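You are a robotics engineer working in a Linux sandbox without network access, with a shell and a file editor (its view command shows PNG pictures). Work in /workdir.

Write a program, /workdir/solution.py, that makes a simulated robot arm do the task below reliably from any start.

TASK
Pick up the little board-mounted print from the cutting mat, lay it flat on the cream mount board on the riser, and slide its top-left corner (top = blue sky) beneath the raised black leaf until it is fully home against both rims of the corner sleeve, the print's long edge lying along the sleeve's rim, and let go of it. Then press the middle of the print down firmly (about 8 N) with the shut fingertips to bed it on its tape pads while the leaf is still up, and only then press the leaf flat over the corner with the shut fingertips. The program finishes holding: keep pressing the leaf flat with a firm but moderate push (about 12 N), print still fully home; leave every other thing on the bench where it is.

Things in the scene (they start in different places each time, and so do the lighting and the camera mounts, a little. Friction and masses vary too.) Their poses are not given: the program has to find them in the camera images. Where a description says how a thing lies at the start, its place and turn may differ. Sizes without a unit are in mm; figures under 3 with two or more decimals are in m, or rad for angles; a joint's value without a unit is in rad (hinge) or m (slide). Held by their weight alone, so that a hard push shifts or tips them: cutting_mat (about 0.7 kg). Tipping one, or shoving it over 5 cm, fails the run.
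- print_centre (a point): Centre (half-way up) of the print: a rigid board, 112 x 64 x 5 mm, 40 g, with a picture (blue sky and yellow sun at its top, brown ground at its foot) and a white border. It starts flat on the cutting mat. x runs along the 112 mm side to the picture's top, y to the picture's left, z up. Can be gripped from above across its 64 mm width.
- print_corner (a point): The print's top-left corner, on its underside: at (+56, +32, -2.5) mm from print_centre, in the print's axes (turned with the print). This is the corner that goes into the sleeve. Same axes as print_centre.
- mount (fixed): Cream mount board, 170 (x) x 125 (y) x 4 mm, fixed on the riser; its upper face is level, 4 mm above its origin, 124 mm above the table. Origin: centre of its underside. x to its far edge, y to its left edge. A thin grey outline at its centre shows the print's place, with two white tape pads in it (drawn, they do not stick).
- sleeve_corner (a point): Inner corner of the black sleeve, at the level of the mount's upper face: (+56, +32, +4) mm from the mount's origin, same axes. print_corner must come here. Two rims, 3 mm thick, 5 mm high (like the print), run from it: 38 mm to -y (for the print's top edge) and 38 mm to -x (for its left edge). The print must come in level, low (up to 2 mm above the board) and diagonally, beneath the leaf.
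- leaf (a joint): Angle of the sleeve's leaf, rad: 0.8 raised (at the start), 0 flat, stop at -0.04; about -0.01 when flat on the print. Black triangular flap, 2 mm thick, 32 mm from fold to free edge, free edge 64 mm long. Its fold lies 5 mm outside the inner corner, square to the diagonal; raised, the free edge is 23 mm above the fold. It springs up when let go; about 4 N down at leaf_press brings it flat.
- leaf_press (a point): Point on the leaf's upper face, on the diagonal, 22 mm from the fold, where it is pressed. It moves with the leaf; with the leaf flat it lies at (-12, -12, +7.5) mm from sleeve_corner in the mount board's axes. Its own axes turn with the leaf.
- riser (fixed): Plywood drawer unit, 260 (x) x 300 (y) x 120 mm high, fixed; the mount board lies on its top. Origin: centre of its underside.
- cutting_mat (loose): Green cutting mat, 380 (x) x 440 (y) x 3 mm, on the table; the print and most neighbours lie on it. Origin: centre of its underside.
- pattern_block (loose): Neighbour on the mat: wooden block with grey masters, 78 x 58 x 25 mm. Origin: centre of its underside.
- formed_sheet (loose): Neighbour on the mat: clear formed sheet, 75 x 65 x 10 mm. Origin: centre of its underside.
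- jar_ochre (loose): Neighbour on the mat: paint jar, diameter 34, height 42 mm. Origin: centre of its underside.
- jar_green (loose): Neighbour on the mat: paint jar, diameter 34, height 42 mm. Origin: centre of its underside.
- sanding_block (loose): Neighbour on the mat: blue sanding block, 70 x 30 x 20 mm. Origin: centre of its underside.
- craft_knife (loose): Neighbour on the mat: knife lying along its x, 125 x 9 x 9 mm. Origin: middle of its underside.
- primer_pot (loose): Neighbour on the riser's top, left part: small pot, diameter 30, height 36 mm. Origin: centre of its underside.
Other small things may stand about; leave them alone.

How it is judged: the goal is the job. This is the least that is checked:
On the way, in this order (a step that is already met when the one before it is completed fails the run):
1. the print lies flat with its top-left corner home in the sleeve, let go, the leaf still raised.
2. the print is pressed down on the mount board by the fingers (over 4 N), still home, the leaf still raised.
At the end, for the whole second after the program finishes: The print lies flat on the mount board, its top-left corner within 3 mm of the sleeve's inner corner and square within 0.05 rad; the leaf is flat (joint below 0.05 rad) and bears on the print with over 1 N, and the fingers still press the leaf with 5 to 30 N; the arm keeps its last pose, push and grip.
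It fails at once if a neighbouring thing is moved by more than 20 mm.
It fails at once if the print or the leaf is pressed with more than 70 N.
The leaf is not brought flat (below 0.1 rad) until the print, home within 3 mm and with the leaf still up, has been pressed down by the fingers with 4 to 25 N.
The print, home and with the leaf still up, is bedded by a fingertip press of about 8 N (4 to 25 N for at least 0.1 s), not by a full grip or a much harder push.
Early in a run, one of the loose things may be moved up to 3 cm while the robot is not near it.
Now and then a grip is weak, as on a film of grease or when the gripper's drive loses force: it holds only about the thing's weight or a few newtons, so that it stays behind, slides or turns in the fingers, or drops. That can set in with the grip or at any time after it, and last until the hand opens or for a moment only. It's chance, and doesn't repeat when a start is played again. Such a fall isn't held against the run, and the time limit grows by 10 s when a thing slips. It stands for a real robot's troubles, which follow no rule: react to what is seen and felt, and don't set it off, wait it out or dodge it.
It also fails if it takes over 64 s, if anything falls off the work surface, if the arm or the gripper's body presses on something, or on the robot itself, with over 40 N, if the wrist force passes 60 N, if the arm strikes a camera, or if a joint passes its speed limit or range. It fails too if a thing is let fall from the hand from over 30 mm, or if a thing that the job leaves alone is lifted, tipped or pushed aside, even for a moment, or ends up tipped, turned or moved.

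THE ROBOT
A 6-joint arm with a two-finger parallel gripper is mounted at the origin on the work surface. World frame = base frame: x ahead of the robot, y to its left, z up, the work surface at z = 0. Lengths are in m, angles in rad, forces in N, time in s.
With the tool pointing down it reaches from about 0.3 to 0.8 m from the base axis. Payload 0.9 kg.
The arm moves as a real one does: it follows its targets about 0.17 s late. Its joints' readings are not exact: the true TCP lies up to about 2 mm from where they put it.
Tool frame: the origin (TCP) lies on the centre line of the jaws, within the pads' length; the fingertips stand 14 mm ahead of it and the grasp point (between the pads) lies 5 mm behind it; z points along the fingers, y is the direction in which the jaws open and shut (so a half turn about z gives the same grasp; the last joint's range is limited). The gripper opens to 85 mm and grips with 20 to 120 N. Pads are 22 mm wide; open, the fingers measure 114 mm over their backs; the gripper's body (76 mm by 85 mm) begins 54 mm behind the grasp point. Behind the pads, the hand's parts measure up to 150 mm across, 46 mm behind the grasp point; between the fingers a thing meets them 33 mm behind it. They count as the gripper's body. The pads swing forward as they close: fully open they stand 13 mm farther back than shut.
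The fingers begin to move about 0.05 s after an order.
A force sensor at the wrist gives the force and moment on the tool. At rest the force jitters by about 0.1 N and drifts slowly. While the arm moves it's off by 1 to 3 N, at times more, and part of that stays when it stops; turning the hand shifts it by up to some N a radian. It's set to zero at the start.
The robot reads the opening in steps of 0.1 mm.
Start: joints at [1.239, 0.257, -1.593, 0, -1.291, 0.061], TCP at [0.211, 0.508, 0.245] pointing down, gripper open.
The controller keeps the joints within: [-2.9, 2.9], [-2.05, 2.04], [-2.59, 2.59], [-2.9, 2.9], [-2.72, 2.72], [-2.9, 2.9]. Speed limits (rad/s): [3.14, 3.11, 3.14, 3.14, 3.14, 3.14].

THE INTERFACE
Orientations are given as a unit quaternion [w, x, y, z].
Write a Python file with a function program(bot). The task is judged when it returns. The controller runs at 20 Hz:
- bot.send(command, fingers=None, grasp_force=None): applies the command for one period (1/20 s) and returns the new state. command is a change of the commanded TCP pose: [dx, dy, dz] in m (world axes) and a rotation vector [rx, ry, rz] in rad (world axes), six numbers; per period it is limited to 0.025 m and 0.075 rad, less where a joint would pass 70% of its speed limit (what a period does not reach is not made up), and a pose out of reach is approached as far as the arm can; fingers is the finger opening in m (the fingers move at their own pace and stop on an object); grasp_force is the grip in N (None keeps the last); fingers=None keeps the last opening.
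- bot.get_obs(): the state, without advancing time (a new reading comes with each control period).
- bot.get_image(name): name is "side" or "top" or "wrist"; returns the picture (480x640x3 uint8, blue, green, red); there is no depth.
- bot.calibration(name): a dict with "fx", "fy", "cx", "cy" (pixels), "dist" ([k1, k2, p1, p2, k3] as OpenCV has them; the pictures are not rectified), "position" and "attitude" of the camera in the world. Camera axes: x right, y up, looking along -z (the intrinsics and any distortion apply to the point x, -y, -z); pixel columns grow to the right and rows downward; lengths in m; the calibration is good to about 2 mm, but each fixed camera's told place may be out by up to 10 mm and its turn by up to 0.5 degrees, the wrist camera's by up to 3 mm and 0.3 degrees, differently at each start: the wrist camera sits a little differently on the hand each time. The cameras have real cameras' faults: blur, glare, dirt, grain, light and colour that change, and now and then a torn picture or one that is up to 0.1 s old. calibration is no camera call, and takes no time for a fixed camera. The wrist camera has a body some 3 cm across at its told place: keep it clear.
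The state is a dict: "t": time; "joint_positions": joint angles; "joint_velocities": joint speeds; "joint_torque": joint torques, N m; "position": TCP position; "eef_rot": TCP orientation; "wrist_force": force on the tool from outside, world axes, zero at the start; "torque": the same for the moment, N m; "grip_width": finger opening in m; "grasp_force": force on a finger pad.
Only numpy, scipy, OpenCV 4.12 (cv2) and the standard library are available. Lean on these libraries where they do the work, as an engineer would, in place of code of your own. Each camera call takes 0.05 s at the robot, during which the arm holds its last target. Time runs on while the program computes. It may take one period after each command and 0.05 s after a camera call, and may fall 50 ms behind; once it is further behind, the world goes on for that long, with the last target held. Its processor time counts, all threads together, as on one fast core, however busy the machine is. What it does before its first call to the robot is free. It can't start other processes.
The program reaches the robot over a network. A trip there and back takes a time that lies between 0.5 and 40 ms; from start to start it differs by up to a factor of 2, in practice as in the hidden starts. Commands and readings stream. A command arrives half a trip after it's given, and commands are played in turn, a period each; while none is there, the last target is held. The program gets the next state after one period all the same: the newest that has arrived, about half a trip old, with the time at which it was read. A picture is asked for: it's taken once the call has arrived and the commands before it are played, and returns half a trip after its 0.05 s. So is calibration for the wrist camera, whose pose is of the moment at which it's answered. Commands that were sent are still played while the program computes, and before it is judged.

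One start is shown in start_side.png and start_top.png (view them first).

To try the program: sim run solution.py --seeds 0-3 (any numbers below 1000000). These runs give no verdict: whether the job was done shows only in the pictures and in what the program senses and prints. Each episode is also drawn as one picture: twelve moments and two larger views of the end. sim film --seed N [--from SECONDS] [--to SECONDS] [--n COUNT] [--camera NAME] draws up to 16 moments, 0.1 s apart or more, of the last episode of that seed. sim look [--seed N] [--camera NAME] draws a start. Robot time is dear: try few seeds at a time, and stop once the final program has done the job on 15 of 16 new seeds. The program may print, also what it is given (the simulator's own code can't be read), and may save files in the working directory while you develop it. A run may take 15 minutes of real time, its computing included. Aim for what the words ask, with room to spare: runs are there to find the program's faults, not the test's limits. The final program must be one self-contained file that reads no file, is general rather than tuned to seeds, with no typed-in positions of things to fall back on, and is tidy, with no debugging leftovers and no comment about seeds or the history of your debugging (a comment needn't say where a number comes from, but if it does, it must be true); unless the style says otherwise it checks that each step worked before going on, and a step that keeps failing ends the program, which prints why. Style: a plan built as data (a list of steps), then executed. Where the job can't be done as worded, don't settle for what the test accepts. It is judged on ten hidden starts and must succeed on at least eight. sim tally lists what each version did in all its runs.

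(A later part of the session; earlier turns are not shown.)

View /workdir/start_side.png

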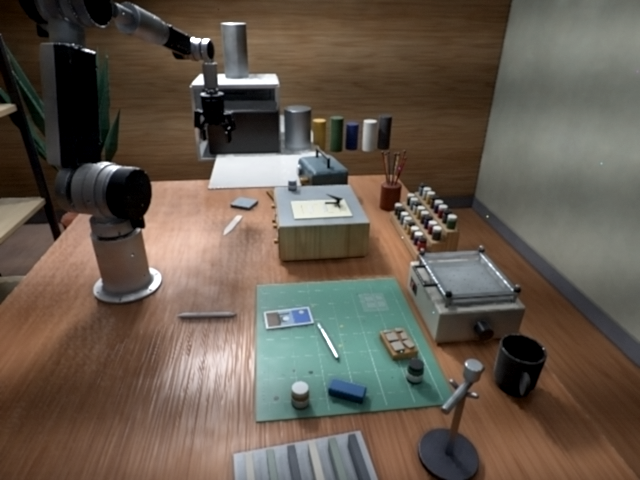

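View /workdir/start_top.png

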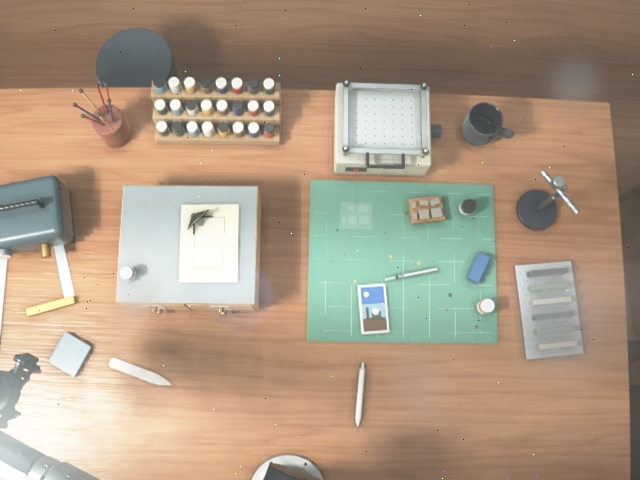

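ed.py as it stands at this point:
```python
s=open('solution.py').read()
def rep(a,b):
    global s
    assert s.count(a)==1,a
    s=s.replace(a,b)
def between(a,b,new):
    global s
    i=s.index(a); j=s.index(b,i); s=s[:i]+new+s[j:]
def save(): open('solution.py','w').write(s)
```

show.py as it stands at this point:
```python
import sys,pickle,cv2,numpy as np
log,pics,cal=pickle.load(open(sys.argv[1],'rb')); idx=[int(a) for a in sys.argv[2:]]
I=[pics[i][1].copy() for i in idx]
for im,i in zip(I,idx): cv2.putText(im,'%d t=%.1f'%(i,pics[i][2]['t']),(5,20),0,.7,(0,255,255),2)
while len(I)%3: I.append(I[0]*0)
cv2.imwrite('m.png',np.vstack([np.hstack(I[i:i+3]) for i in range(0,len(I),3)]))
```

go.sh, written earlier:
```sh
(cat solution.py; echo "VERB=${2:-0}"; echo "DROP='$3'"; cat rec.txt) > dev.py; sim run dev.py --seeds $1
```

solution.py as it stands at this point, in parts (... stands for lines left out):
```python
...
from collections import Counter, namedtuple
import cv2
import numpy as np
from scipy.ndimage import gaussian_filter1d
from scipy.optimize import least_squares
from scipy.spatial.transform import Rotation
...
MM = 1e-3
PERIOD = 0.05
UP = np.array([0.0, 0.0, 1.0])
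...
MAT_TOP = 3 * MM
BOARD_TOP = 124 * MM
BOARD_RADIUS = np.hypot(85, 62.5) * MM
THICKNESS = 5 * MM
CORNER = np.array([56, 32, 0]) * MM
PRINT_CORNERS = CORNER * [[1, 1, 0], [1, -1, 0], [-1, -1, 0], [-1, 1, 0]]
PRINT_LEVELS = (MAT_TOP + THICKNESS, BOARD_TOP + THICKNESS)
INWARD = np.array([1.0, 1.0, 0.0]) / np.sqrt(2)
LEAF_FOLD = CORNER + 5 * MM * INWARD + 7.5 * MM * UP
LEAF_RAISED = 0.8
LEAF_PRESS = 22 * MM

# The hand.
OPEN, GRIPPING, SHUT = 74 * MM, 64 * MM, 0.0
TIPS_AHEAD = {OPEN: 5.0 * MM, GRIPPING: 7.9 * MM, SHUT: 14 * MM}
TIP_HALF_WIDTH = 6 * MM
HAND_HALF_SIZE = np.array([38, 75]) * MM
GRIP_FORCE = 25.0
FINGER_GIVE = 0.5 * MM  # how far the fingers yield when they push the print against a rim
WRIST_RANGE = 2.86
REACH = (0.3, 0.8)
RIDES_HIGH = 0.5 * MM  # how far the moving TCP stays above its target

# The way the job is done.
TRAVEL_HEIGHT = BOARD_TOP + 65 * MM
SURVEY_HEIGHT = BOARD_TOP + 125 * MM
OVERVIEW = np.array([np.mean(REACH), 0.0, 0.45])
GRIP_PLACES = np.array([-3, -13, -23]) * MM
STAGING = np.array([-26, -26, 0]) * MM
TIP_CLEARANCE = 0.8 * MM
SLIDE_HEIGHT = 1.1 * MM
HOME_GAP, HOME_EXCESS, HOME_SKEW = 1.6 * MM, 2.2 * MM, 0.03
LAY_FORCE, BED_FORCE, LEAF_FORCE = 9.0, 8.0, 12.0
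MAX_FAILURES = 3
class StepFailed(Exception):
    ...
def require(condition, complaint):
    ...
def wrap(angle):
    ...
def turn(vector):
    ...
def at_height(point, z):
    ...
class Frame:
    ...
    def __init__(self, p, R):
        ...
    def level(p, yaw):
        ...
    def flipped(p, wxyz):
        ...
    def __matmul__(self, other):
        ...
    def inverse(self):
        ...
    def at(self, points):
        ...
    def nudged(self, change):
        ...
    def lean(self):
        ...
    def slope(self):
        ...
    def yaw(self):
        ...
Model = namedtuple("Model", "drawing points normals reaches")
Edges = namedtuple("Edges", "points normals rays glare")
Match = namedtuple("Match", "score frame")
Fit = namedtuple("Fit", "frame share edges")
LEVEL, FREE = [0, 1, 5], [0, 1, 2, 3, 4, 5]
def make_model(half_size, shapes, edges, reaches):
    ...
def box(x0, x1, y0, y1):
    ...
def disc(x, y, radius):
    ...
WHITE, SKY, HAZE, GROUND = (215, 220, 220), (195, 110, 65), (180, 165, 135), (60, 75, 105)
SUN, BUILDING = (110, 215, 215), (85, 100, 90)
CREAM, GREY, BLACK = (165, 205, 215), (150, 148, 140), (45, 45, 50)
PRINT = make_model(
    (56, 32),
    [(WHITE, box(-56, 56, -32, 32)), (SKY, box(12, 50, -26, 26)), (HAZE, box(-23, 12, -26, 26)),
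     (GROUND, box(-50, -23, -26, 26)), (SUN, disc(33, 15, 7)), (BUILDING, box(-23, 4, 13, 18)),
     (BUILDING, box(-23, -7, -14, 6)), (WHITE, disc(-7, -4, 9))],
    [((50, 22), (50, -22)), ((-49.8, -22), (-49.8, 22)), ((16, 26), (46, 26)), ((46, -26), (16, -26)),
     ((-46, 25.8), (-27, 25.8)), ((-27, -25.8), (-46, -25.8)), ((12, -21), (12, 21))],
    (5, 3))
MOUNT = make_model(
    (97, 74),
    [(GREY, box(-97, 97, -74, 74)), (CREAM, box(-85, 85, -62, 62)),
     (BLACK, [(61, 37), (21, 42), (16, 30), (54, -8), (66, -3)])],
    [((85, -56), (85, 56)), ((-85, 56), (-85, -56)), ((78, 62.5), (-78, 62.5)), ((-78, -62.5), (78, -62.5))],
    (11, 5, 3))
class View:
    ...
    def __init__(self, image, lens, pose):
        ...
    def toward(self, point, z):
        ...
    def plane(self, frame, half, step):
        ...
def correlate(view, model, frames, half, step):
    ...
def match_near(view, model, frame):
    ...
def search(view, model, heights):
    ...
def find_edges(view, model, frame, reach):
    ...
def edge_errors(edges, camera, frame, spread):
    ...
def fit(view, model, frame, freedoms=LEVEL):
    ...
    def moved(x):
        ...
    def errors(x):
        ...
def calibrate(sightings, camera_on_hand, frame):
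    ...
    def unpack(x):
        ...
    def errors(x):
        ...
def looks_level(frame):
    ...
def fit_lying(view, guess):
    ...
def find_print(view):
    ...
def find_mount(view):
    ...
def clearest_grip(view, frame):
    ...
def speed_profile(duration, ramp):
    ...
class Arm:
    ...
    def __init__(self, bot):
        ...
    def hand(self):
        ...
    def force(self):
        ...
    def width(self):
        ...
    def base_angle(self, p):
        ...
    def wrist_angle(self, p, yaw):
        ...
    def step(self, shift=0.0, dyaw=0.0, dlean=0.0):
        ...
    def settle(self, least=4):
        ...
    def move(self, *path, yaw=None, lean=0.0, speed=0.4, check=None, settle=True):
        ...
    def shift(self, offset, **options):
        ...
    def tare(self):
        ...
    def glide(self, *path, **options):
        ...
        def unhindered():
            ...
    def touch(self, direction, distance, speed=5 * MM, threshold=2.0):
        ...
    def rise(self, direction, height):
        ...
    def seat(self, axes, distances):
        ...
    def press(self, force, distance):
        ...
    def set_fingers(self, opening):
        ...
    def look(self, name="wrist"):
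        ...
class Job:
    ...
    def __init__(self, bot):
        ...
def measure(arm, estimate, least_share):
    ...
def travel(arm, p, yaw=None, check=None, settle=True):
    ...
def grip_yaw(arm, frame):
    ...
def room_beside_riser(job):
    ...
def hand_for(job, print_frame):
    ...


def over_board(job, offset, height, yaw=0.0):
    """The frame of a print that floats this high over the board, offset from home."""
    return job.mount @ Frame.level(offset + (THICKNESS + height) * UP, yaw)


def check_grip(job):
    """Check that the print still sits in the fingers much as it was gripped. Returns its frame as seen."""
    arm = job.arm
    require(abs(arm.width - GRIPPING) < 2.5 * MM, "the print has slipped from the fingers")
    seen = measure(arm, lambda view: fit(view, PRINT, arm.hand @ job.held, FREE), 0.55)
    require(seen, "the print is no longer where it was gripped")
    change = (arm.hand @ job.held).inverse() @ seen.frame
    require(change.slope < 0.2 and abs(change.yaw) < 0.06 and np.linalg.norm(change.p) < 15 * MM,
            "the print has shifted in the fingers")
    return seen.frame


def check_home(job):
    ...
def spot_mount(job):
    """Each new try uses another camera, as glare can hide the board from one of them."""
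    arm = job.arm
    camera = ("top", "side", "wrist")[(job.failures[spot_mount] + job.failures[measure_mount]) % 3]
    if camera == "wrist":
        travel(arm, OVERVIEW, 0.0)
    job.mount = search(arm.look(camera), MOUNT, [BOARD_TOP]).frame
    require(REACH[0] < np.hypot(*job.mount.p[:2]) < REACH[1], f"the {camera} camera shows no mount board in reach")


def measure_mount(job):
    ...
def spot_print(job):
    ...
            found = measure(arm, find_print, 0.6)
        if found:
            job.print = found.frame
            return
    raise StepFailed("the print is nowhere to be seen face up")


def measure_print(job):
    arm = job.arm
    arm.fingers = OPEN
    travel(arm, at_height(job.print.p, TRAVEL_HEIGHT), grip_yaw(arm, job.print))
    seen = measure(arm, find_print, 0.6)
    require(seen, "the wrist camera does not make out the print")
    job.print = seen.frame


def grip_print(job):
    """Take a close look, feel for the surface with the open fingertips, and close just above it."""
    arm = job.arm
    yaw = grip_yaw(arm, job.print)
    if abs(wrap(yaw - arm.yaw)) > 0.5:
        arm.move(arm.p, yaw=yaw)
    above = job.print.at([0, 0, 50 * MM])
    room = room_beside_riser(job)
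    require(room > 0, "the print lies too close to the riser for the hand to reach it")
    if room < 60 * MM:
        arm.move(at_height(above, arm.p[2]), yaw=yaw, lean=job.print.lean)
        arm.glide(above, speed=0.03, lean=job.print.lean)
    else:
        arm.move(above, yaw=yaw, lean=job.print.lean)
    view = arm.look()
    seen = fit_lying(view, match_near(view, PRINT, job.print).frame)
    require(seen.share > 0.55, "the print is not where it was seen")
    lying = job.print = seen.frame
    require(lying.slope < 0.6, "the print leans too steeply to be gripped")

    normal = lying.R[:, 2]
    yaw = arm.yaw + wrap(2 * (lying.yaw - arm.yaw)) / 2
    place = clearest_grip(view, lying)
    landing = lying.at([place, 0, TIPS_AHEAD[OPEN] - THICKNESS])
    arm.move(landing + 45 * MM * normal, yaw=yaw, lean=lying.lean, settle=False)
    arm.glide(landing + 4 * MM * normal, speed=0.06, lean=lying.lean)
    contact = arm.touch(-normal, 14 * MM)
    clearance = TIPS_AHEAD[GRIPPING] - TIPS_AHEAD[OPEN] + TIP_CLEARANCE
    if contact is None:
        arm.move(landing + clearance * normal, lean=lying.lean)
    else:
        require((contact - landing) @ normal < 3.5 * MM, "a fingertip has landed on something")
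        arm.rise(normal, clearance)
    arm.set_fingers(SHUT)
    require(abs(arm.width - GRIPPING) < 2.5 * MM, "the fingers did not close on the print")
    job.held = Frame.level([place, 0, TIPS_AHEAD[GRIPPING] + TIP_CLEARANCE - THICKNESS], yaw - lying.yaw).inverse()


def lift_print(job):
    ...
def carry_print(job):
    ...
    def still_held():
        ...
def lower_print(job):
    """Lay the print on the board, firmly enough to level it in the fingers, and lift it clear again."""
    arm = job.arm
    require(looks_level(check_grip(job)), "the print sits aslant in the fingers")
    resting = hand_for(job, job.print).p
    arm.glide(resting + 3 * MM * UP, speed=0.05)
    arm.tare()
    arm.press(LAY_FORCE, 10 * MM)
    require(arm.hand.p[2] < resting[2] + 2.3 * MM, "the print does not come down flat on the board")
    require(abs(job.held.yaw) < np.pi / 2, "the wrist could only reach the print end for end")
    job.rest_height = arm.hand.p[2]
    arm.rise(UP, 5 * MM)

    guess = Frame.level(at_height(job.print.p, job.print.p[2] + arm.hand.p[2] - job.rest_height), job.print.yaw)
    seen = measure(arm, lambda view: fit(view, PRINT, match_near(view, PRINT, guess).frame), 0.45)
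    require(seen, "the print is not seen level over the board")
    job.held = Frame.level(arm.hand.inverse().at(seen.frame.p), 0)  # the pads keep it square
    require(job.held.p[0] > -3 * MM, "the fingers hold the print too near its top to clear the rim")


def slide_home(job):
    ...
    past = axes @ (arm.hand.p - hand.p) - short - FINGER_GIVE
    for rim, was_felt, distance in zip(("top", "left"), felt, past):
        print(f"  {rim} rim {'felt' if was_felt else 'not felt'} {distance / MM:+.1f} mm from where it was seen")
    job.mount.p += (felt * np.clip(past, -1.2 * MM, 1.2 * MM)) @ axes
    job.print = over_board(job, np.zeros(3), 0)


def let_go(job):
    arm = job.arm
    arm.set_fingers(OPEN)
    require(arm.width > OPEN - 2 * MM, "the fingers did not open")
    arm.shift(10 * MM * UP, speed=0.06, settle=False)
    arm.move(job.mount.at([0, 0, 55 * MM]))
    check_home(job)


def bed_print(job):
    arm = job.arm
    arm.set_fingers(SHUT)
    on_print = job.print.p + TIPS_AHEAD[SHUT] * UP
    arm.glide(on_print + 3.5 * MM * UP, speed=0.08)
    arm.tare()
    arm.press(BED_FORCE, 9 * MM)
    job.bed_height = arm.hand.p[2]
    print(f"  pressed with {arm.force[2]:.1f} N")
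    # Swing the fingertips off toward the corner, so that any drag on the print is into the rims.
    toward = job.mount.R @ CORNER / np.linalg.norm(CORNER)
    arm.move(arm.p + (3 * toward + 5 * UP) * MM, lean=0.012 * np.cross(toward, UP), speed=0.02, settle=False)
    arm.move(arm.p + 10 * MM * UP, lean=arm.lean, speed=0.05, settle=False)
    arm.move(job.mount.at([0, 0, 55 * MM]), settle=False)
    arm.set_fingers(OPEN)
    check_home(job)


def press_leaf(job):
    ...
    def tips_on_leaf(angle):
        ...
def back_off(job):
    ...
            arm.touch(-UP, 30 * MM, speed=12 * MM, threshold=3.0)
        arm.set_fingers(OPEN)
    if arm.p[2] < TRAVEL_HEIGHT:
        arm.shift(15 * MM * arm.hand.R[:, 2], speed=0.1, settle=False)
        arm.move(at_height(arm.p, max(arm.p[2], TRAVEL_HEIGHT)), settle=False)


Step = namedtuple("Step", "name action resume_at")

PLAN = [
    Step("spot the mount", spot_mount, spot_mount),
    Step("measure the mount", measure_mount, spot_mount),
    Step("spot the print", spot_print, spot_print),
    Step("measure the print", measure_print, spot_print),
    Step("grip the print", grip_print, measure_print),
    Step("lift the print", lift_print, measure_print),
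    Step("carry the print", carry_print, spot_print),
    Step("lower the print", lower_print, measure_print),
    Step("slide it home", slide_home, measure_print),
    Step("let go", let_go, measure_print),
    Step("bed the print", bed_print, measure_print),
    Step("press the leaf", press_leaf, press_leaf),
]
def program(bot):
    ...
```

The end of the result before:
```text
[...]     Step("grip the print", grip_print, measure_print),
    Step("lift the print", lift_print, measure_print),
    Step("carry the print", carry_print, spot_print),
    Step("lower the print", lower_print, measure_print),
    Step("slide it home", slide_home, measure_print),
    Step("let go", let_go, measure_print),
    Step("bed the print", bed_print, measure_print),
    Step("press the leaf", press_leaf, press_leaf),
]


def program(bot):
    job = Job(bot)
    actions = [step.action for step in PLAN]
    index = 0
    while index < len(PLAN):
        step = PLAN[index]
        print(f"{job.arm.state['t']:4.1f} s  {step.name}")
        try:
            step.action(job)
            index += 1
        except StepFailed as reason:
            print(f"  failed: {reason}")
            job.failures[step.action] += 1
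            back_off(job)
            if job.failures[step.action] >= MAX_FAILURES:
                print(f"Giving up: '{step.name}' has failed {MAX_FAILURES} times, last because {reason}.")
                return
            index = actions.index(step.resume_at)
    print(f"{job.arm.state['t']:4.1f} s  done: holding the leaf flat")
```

```bash
cd /workdir; python3 - <<'E'
from ed import *
rep('("top", "side", "wrist")','("top", "wrist", "side")')
rep('''    require(REACH[0] < np.hypot(*job.mount.p[:2]) < REACH[1], f"the {camera} camera shows no mount board in reach")''',
'''    require(job.mount.p[0] > REACH[0] and np.hypot(*job.mount.p[:2]) < REACH[1],
            f"the {camera} camera shows no mount board within reach ahead")''')
rep('''    arm.rise(UP, 5 * MM)

''','''    arm.rise(UP, 5 * MM)
    require(pinching(arm), "the print has stayed on the board")

''')
rep('''def check_grip(job):''','''def pinching(arm):
    return abs(arm.width - GRIPPING) < 2.5 * MM


def check_grip(job):''')
rep('require(abs(arm.width - GRIPPING) < 2.5 * MM, "the print has slipped','require(pinching(arm), "the print has slipped')
rep('require(abs(arm.width - GRIPPING) < 2.5 * MM, "the fingers did','require(pinching(arm), "the fingers did')
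rep('"the wrist could only reach the print end for end"','"the print is held end for end and needs a fresh grip"')
rep('# how far the fingers yield when they push the print against a rim','# allowance for give in the hand as it pushes the print against a rim')
rep('''def let_go(job):
''','''def let_go(job):
    """Open the fingers, rise, and see that the print stayed home."""
''')
rep('''def bed_print(job):
''','''def bed_print(job):
    """Press the print's middle with the shut fingertips, and see that it stayed home."""
''')
rep('''def measure_print(job):
''','''def measure_print(job):
    """Look at the print from a safe height, with the hand already turned for gripping."""
''')
rep('''Step = namedtuple("Step", "name action resume_at")

PLAN''','''# -------------------------------------------------------------------- plan

Step = namedtuple("Step", "name action resume_at")  # resume_at: where to go on from if the step fails

PLAN''')
save()
E
python3 -m pyflakes solution.py; awk 'length>120' solution.py; sim run solution.py --seeds 100-107 | grep -v -E '^ +[0-9.]+ s  (spot|measure|grip|lift|carry|lower|slide|let|bed|press)|printed'
```

```text
seed 100: ran (37.58 s, 0.72 s of it while the program computed)
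  peaks (forces smoothed over 0.04 s; joint_speed as a share of its limit): {'wrist_N': 13.59, 'joint_speed': 0.41}
      top rim felt +0.2 mm from where it was seen
      left rim felt +0.1 mm from where it was seen
      corner off by (+0.2, -0.3) mm, skew -0.003 rad
      pressed with 7.6 N
      corner off by (+0.3, -0.3) mm, skew -0.002 rad
      holding with 11.4 N, -0.4 mm from a flat leaf's height
    36.2 s  done: holding the leaf flat
seed 101: ran (55.58 s, 0.85 s of it while the program computed)
  peaks (forces smoothed over 0.04 s; joint_speed as a share of its limit): {'wrist_N': 16.11, 'joint_speed': 0.57}
      failed: the print is held end for end and needs a fresh grip
      top rim felt +0.6 mm from where it was seen
      left rim felt +0.0 mm from where it was seen
      corner off by (+0.2, -0.5) mm, skew -0.006 rad
      pressed with 7.7 N
      corner off by (+0.3, -0.5) mm, skew -0.007 rad
      holding with 11.5 N, -0.4 mm from a flat leaf's height
    54.2 s  done: holding the leaf flat
seed 102: ran (37.84 s, 0.76 s of it while the program computed)
  peaks (forces smoothed over 0.04 s; joint_speed as a share of its limit): {'wrist_N': 13.52, 'joint_speed': 0.41}
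      top rim felt +0.2 mm from where it was seen
      left rim felt +0.1 mm from where it was seen
      corner off by (+0.5, -0.4) mm, skew -0.005 rad
      pressed with 7.9 N
      corner off by (+0.6, -0.3) mm, skew -0.005 rad
      holding with 12.0 N, -0.4 mm from a flat leaf's height
    36.5 s  done: holding the leaf flat
seed 103: ran (36.88 s, 0.73 s of it while the program computed)
  peaks (forces smoothed over 0.04 s; joint_speed as a share of its limit): {'wrist_N': 12.89, 'joint_speed': 0.41}
      top rim felt -0.3 mm from where it was seen
      left rim felt +0.0 mm from where it was seen
      corner off by (+0.9, -0.5) mm, skew -0.007 rad
      pressed with 7.7 N
      corner off by (+0.8, -0.3) mm, skew -0.008 rad
      holding with 11.6 N, -0.4 mm from a flat leaf's height
    35.6 s  done: holding the leaf flat
seed 104: ran (35.88 s, 0.7 s of it while the program computed)
  peaks (forces smoothed over 0.04 s; joint_speed as a share of its limit): {'wrist_N': 13.34, 'joint_speed': 0.39}
      top rim felt -0.1 mm from where it was seen
      left rim felt +0.3 mm from where it was seen
      corner off by (+0.4, -0.1) mm, skew +0.001 rad
      pressed with 7.7 N
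      corner off by (+0.3, +0.1) mm, skew +0.001 rad
      holding with 11.5 N, -0.4 mm from a flat leaf's height
    34.6 s  done: holding the leaf flat
seed 105: ran (35.45 s, 0.73 s of it while the program computed)
  peaks (forces smoothed over 0.04 s; joint_speed as a share of its limit): {'wrist_N': 13.34, 'joint_speed': 0.39}
      top rim felt -0.2 mm from where it was seen
      left rim felt -0.4 mm from where it was seen
      corner off by (+1.1, -0.2) mm, skew -0.010 rad
      pressed with 7.6 N
      corner off by (+1.1, -0.1) mm, skew -0.008 rad
      holding with 11.8 N, -0.4 mm from a flat leaf's height
    34.1 s  done: holding the leaf flat
seed 106: ran (36.43 s, 0.78 s of it while the program computed)
  peaks (forces smoothed over 0.04 s; joint_speed as a share of its limit): {'wrist_N': 13.28, 'joint_speed': 0.48}
      top rim felt -0.1 mm from where it was seen
      left rim felt -0.2 mm from where it was seen
      corner off by (+0.5, -0.4) mm, skew -0.007 rad
      pressed with 7.6 N
      corner off by (+0.5, -0.2) mm, skew -0.006 rad
      holding with 11.7 N, -0.4 mm from a flat leaf's height
    35.1 s  done: holding the leaf flat
seed 107: ran (36.56 s, 0.78 s of it while the program computed)
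  peaks (forces smoothed over 0.04 s; joint_speed as a share of its limit): {'wrist_N': 13.08, 'joint_speed': 0.41}
      top rim felt +0.4 mm from where it was seen
      left rim felt -0.4 mm from where it was seen
      corner off by (+0.4, -0.4) mm, skew -0.009 rad
      pressed with 7.7 N
      corner off by (+0.4, -0.3) mm, skew -0.010 rad
      holding with 11.8 N, -0.4 mm from a flat leaf's height
    35.2 s  done: holding the leaf flat
seed 100 drawn, picture: /workdir/pics/film_38_100.png
seed 101 drawn, picture: /workdir/pics/film_38_101.png
seed 102 drawn, picture: /workdir/pics/film_38_102.png
seed 103 drawn, picture: /workdir/pics/film_38_103.png
seed 104 drawn, picture: /workdir/pics/film_38_104.png
seed 105 drawn, picture: /workdir/pics/film_38_105.png
seed 106 drawn, picture: /workdir/pics/film_38_106.png
seed 107 drawn, picture: /workdir/pics/film_38_107.png
8 run
```

```bash
cd /workdir; sim run solution.py --seeds 108-115 | grep -v -E '^ +[0-9.]+ s  (spot|measure|grip|lift|carry|lower|slide|let|bed|press)|printed'; python3 -c "
import cv2,numpy as np,glob
I=[]
for s in range(100,116):
    im=cv2.imread(glob.glob(f'pics/film_*_{s}.png')[0])[675:]
    a=cv2.resize(im[60:450,60:600],(360,260)); b=cv2.resize(im[130:330,700:1120],(546,260)); t=np.hstack([a,b]); cv2.putText(t,str(s),(5,22),0,.8,(0,255,255),2); I.append(t)
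cv2.imwrite('m.png',np.vstack([np.hstack(I[i:i+2]) for i in range(0,16,2)]))"
```

View /workdir/m.png

```text
seed 108: ran (37.43 s, 0.78 s of it while the program computed)
  peaks (forces smoothed over 0.04 s; joint_speed as a share of its limit): {'wrist_N': 13.1, 'joint_speed': 0.41}
      top rim felt -0.3 mm from where it was seen
      left rim felt -0.0 mm from where it was seen
      corner off by (+0.8, -0.4) mm, skew -0.007 rad
      pressed with 8.2 N
      corner off by (+0.9, -0.4) mm, skew -0.011 rad
      holding with 11.2 N, -0.4 mm from a flat leaf's height
    36.1 s  done: holding the leaf flat
seed 109: ran (37.97 s, 0.73 s of it while the program computed)
  peaks (forces smoothed over 0.04 s; joint_speed as a share of its limit): {'wrist_N': 13.66, 'joint_speed': 0.41}
      top rim felt -0.5 mm from where it was seen
      left rim felt +0.2 mm from where it was seen
      corner off by (+0.8, -0.4) mm, skew -0.002 rad
      pressed with 8.2 N
      corner off by (+0.7, -0.4) mm, skew -0.003 rad
      holding with 11.7 N, -0.4 mm from a flat leaf's height
    36.6 s  done: holding the leaf flat
seed 110: ran (35.65 s, 0.72 s of it while the program computed)
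  peaks (forces smoothed over 0.04 s; joint_speed as a share of its limit): {'wrist_N': 13.51, 'joint_speed': 0.39}
      top rim felt -0.2 mm from where it was seen
      left rim felt -0.0 mm from where it was seen
      corner off by (+0.3, -0.4) mm, skew -0.004 rad
      pressed with 7.9 N
      corner off by (+0.3, -0.1) mm, skew -0.003 rad
      holding with 11.7 N, -0.4 mm from a flat leaf's height
    34.3 s  done: holding the leaf flat
seed 111: ran (35.8 s, 0.77 s of it while the program computed)
  peaks (forces smoothed over 0.04 s; joint_speed as a share of its limit): {'wrist_N': 13.95, 'joint_speed': 0.4}
      top rim felt -0.6 mm from where it was seen
      left rim felt -0.2 mm from where it was seen
      corner off by (+1.0, -0.5) mm, skew -0.014 rad
      pressed with 8.0 N
      corner off by (+0.9, -0.3) mm, skew -0.013 rad
      holding with 12.5 N, -0.4 mm from a flat leaf's height
    34.5 s  done: holding the leaf flat
seed 112: ran (42.54 s, 0.87 s of it while the program computed)
  peaks (forces smoothed over 0.04 s; joint_speed as a share of its limit): {'wrist_N': 14.69, 'joint_speed': 0.47}
      failed: the print has slipped from the fingers
      top rim felt +0.0 mm from where it was seen
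      left rim felt -0.2 mm from where it was seen
      corner off by (+0.5, -0.2) mm, skew -0.008 rad
      pressed with 8.8 N
      corner off by (+0.6, -0.1) mm, skew -0.005 rad
      holding with 12.9 N, -0.4 mm from a flat leaf's height
    41.2 s  done: holding the leaf flat
seed 113: ran (36.01 s, 0.73 s of it while the program computed)
  peaks (forces smoothed over 0.04 s; joint_speed as a share of its limit): {'wrist_N': 14.15, 'joint_speed': 0.4}
      top rim felt +0.1 mm from where it was seen
      left rim felt +0.3 mm from where it was seen
      corner off by (+0.4, -0.6) mm, skew -0.006 rad
      pressed with 8.4 N
      corner off by (+0.5, -0.5) mm, skew -0.006 rad
      holding with 13.0 N, -0.4 mm from a flat leaf's height
    34.7 s  done: holding the leaf flat
seed 114: ran (65.85 s, 1.36 s of it while the program computed)
  peaks (forces smoothed over 0.04 s; joint_speed as a share of its limit): {'wrist_N': 10.41, 'joint_speed': 0.4}
      top rim felt -0.5 mm from where it was seen
      left rim felt -0.4 mm from where it was seen
      corner off by (+0.8, -0.1) mm, skew -0.004 rad
      pressed with 8.6 N
      failed: the print does not lie flat
      failed: the print has slipped from the fingers
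      failed: the fingers did not close on the print
      failed: the fingers did not close on the print
      failed: the fingers did not close on the print
    Giving up: 'grip the print' has failed 3 times, last because the fingers did not close on the print.
seed 115: ran (37.44 s, 0.72 s of it while the program computed)
  peaks (forces smoothed over 0.04 s; joint_speed as a share of its limit): {'wrist_N': 14.35, 'joint_speed': 0.48}
      top rim felt +0.5 mm from where it was seen
      left rim felt +0.0 mm from where it was seen
      corner off by (-0.0, -0.9) mm, skew -0.014 rad
      pressed with 8.0 N
      corner off by (+0.1, -0.9) mm, skew -0.016 rad
      holding with 12.8 N, -0.4 mm from a flat leaf's height
    36.1 s  done: holding the leaf flat
seed 108 drawn, picture: /workdir/pics/film_46_108.png
seed 109 drawn, picture: /workdir/pics/film_46_109.png
seed 110 drawn, picture: /workdir/pics/film_46_110.png
seed 111 drawn, picture: /workdir/pics/film_46_111.png
seed 112 drawn, picture: /workdir/pics/film_46_112.png
seed 113 drawn, picture: /workdir/pics/film_46_113.png
seed 114 drawn, picture: /workdir/pics/film_46_114.png
seed 115 drawn, picture: /workdir/pics/film_46_115.png
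8 run
```

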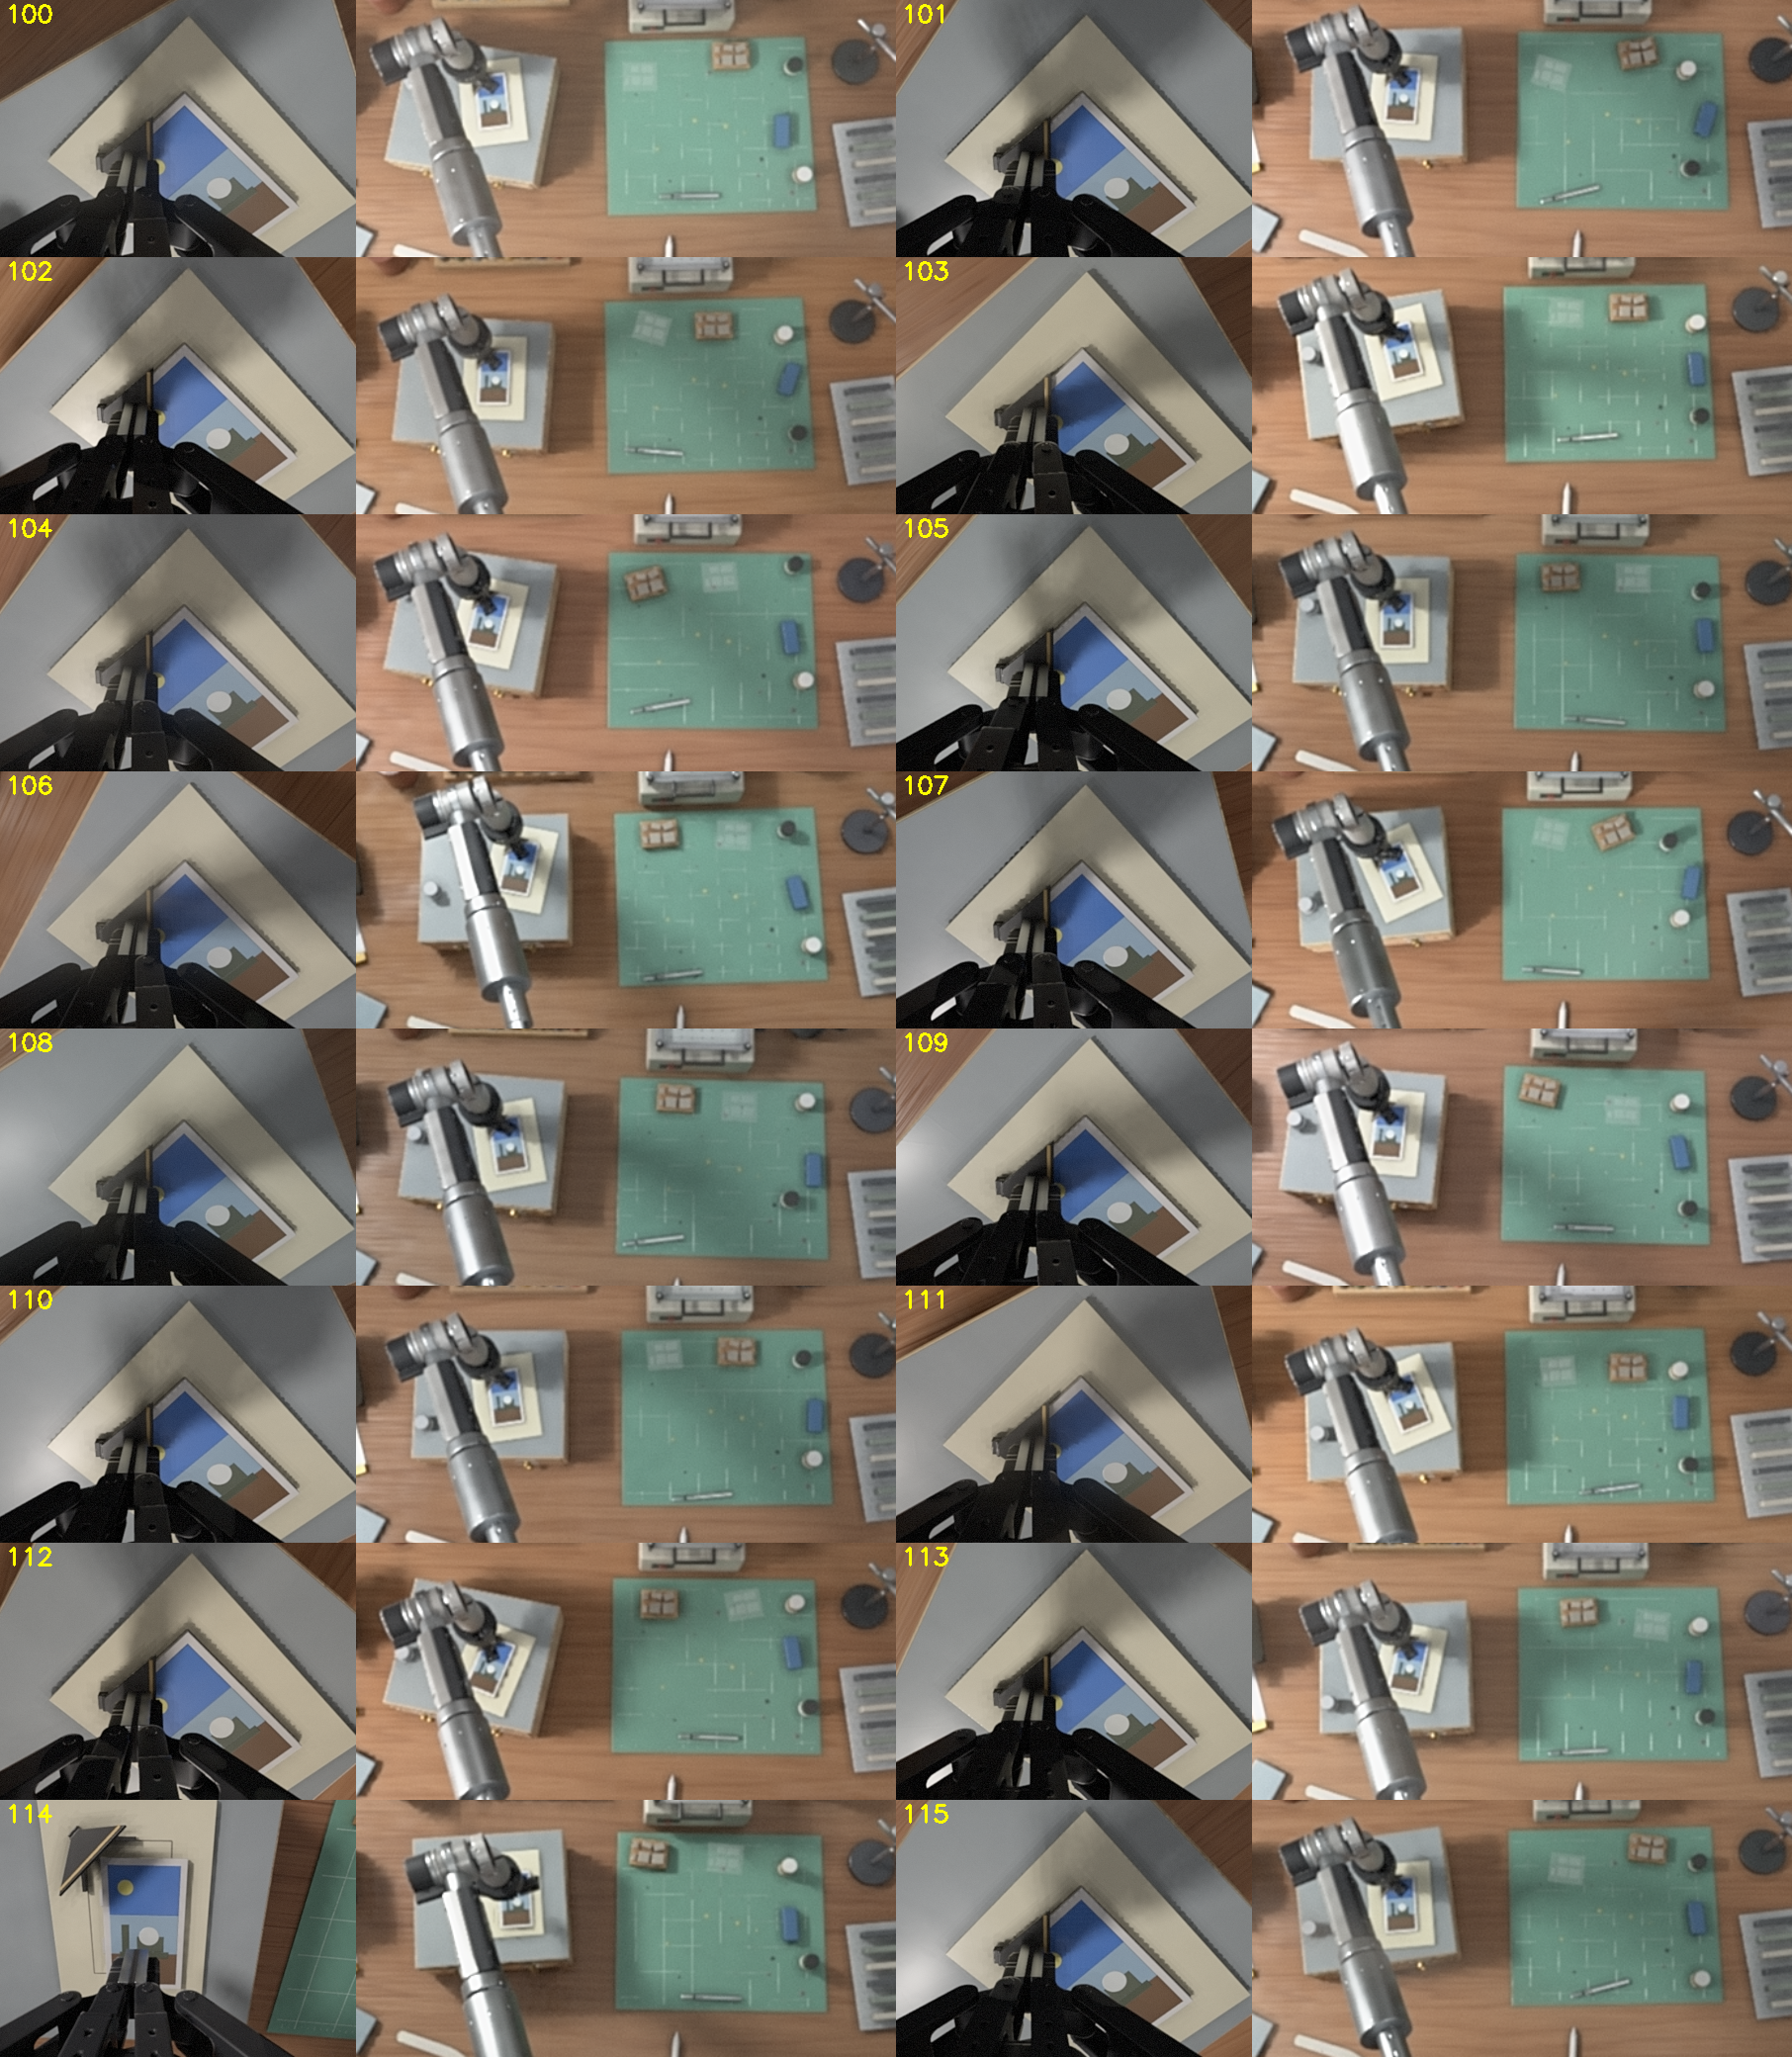

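```bash
cd /workdir; sh go.sh 114 1 | tee o.txt | head -70; f=$(grep -o 'd/run.*pkl' o.txt); python3 show.py $f 7 8 9 10 11 12
```

View /workdir/m.png

```text
seed 114: stopped at 64.00 s: out of time (64.0 s, 1.17 s of it while the program computed)
  peaks (forces smoothed over 0.04 s; joint_speed as a share of its limit): {'wrist_N': 23.28, 'joint_speed': 0.4}
  printed:
     0.0 s  spot the mount
     0.1 s  measure the mount
          fit 1 M 3 [556.37 176.85 124.  ] 0.095 [0. 0.] 0.99
          fit 2 M 3 [556.33 176.27 124.  ] 0.098 [0. 0.] 0.87
          cal [-0.16  0.15  0.53] [ 0.    0.08 -0.  ] [555.9  176.45 124.  ] 0.096
     4.3 s  spot the print
     4.5 s  measure the print
          fit 4 P 6 [ 505.32 -251.09    5.01] -0.122 [-2.36  1.35] 1.00
          fit 4 P 3 [ 505.85 -251.47    8.  ] -0.124 [0. 0.] 1.00
     7.1 s  grip the print
          fit 5 P 6 [ 505.99 -251.05    7.45] -0.127 [-1.03 -0.97] 1.00
          fit 5 P 3 [ 506.24 -251.15    8.  ] -0.126 [0. 0.] 1.00
          grip at -0.003
    12.2 s  lift the print
          fit 6 P 6 [ 507.15 -251.47   32.31] -0.124 [-1.44 -2.42] 1.00
    13.0 s  carry the print
    15.6 s  lower the print
          fit 7 P 6 [534.02 147.79 142.97] 0.097 [-0.39 -2.77] 0.95
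          fit 8 P 3 [533.08 147.63 134.22] 0.099 [0. 0.] 0.92
    19.2 s  slide it home
      top rim felt -0.7 mm from where it was seen
      left rim felt -0.4 mm from where it was seen
    22.2 s  let go
          fit 9 P 6 [555.49 176.32 128.09] 0.092 [-3.99  0.55] 0.85
          fit 9 P 3 [555.81 176.19 129.  ] 0.091 [0. 0.] 0.87
      corner off by (+0.7, -0.1) mm, skew -0.005 rad
    23.6 s  bed the print
      pressed with 7.9 N
          fit 10 P 6 [555.8  176.47 128.8 ] 0.092 [-5.92  0.64] 0.85
      failed: the print does not lie flat
    29.8 s  measure the print
          fit 11 P 6 [555.35 176.32 127.43] 0.092 [0.22 0.93] 0.92
          fit 11 P 3 [555.92 176.3  129.  ] 0.092 [0. 0.] 0.90
    30.7 s  grip the print
          fit 12 P 6 [555.58 176.48 128.  ] 0.092 [-5.32  1.04] 0.85
          grip at -0.003
      failed: the fingers did not close on the print
    36.8 s  measure the print
          fit 13 P 6 [557.56 161.27 130.12] 0.096 [ 0.76 -1.75] 0.98
          fit 13 P 3 [557.27 161.23 129.  ] 0.095 [0. 0.] 0.98
    37.4 s  grip the print
          fit 14 P 6 [558.13 161.13 131.47] 0.096 [-4.6  -2.34] 0.93
          grip at -0.003
      failed: the fingers did not close on the print
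    43.9 s  measure the print
          fit 15 P 6 [559.68 143.41 131.19] 0.097 [ 2.34 -2.38] 1.00
          fit 15 P 3 [558.99 143.34 129.  ] 0.098 [0. 0.] 1.00
    44.5 s  grip the print
          fit 16 P 6 [559.49 143.05 130.42] 0.103 [-1.67 -2.28] 0.95
          fit 16 P 3 [558.99 143.03 129.  ] 0.103 [0. 0.] 0.95
          grip at -0.003
    49.0 s  lift the print
          fit 17 P 6 [559.92 143.12 154.6 ] 0.106 [-6.73 -2.17] 0.92
    49.8 s  carry the print
    51.0 s  lower the print
          fit 18 P 6 [532.67 147.3  142.47] 0.097 [-1.03 -2.42] 0.95
          fit 19 P 3 [531.96 147.19 134.21] 0.098 [0. 0.] 0.92
    54.7 s  slide it home
      top rim felt +0.1 mm from where it was seen
      left rim felt +0.0 mm from where it was seen
    58.0 s  let go
          fit 20 P 6 [555.66 176.3  128.42] 0.093 [-3.67  0.51] 0.85
          fit 20 P 3 [555.86 176.18 129.  ] 0.091 [0. 0.] 0.87
      corner off by (+0.7, -0.1) mm, skew -0.005 rad
    59.3 s  bed the print
      pressed with 7.8 N
    d/run_21545313.pkl
```

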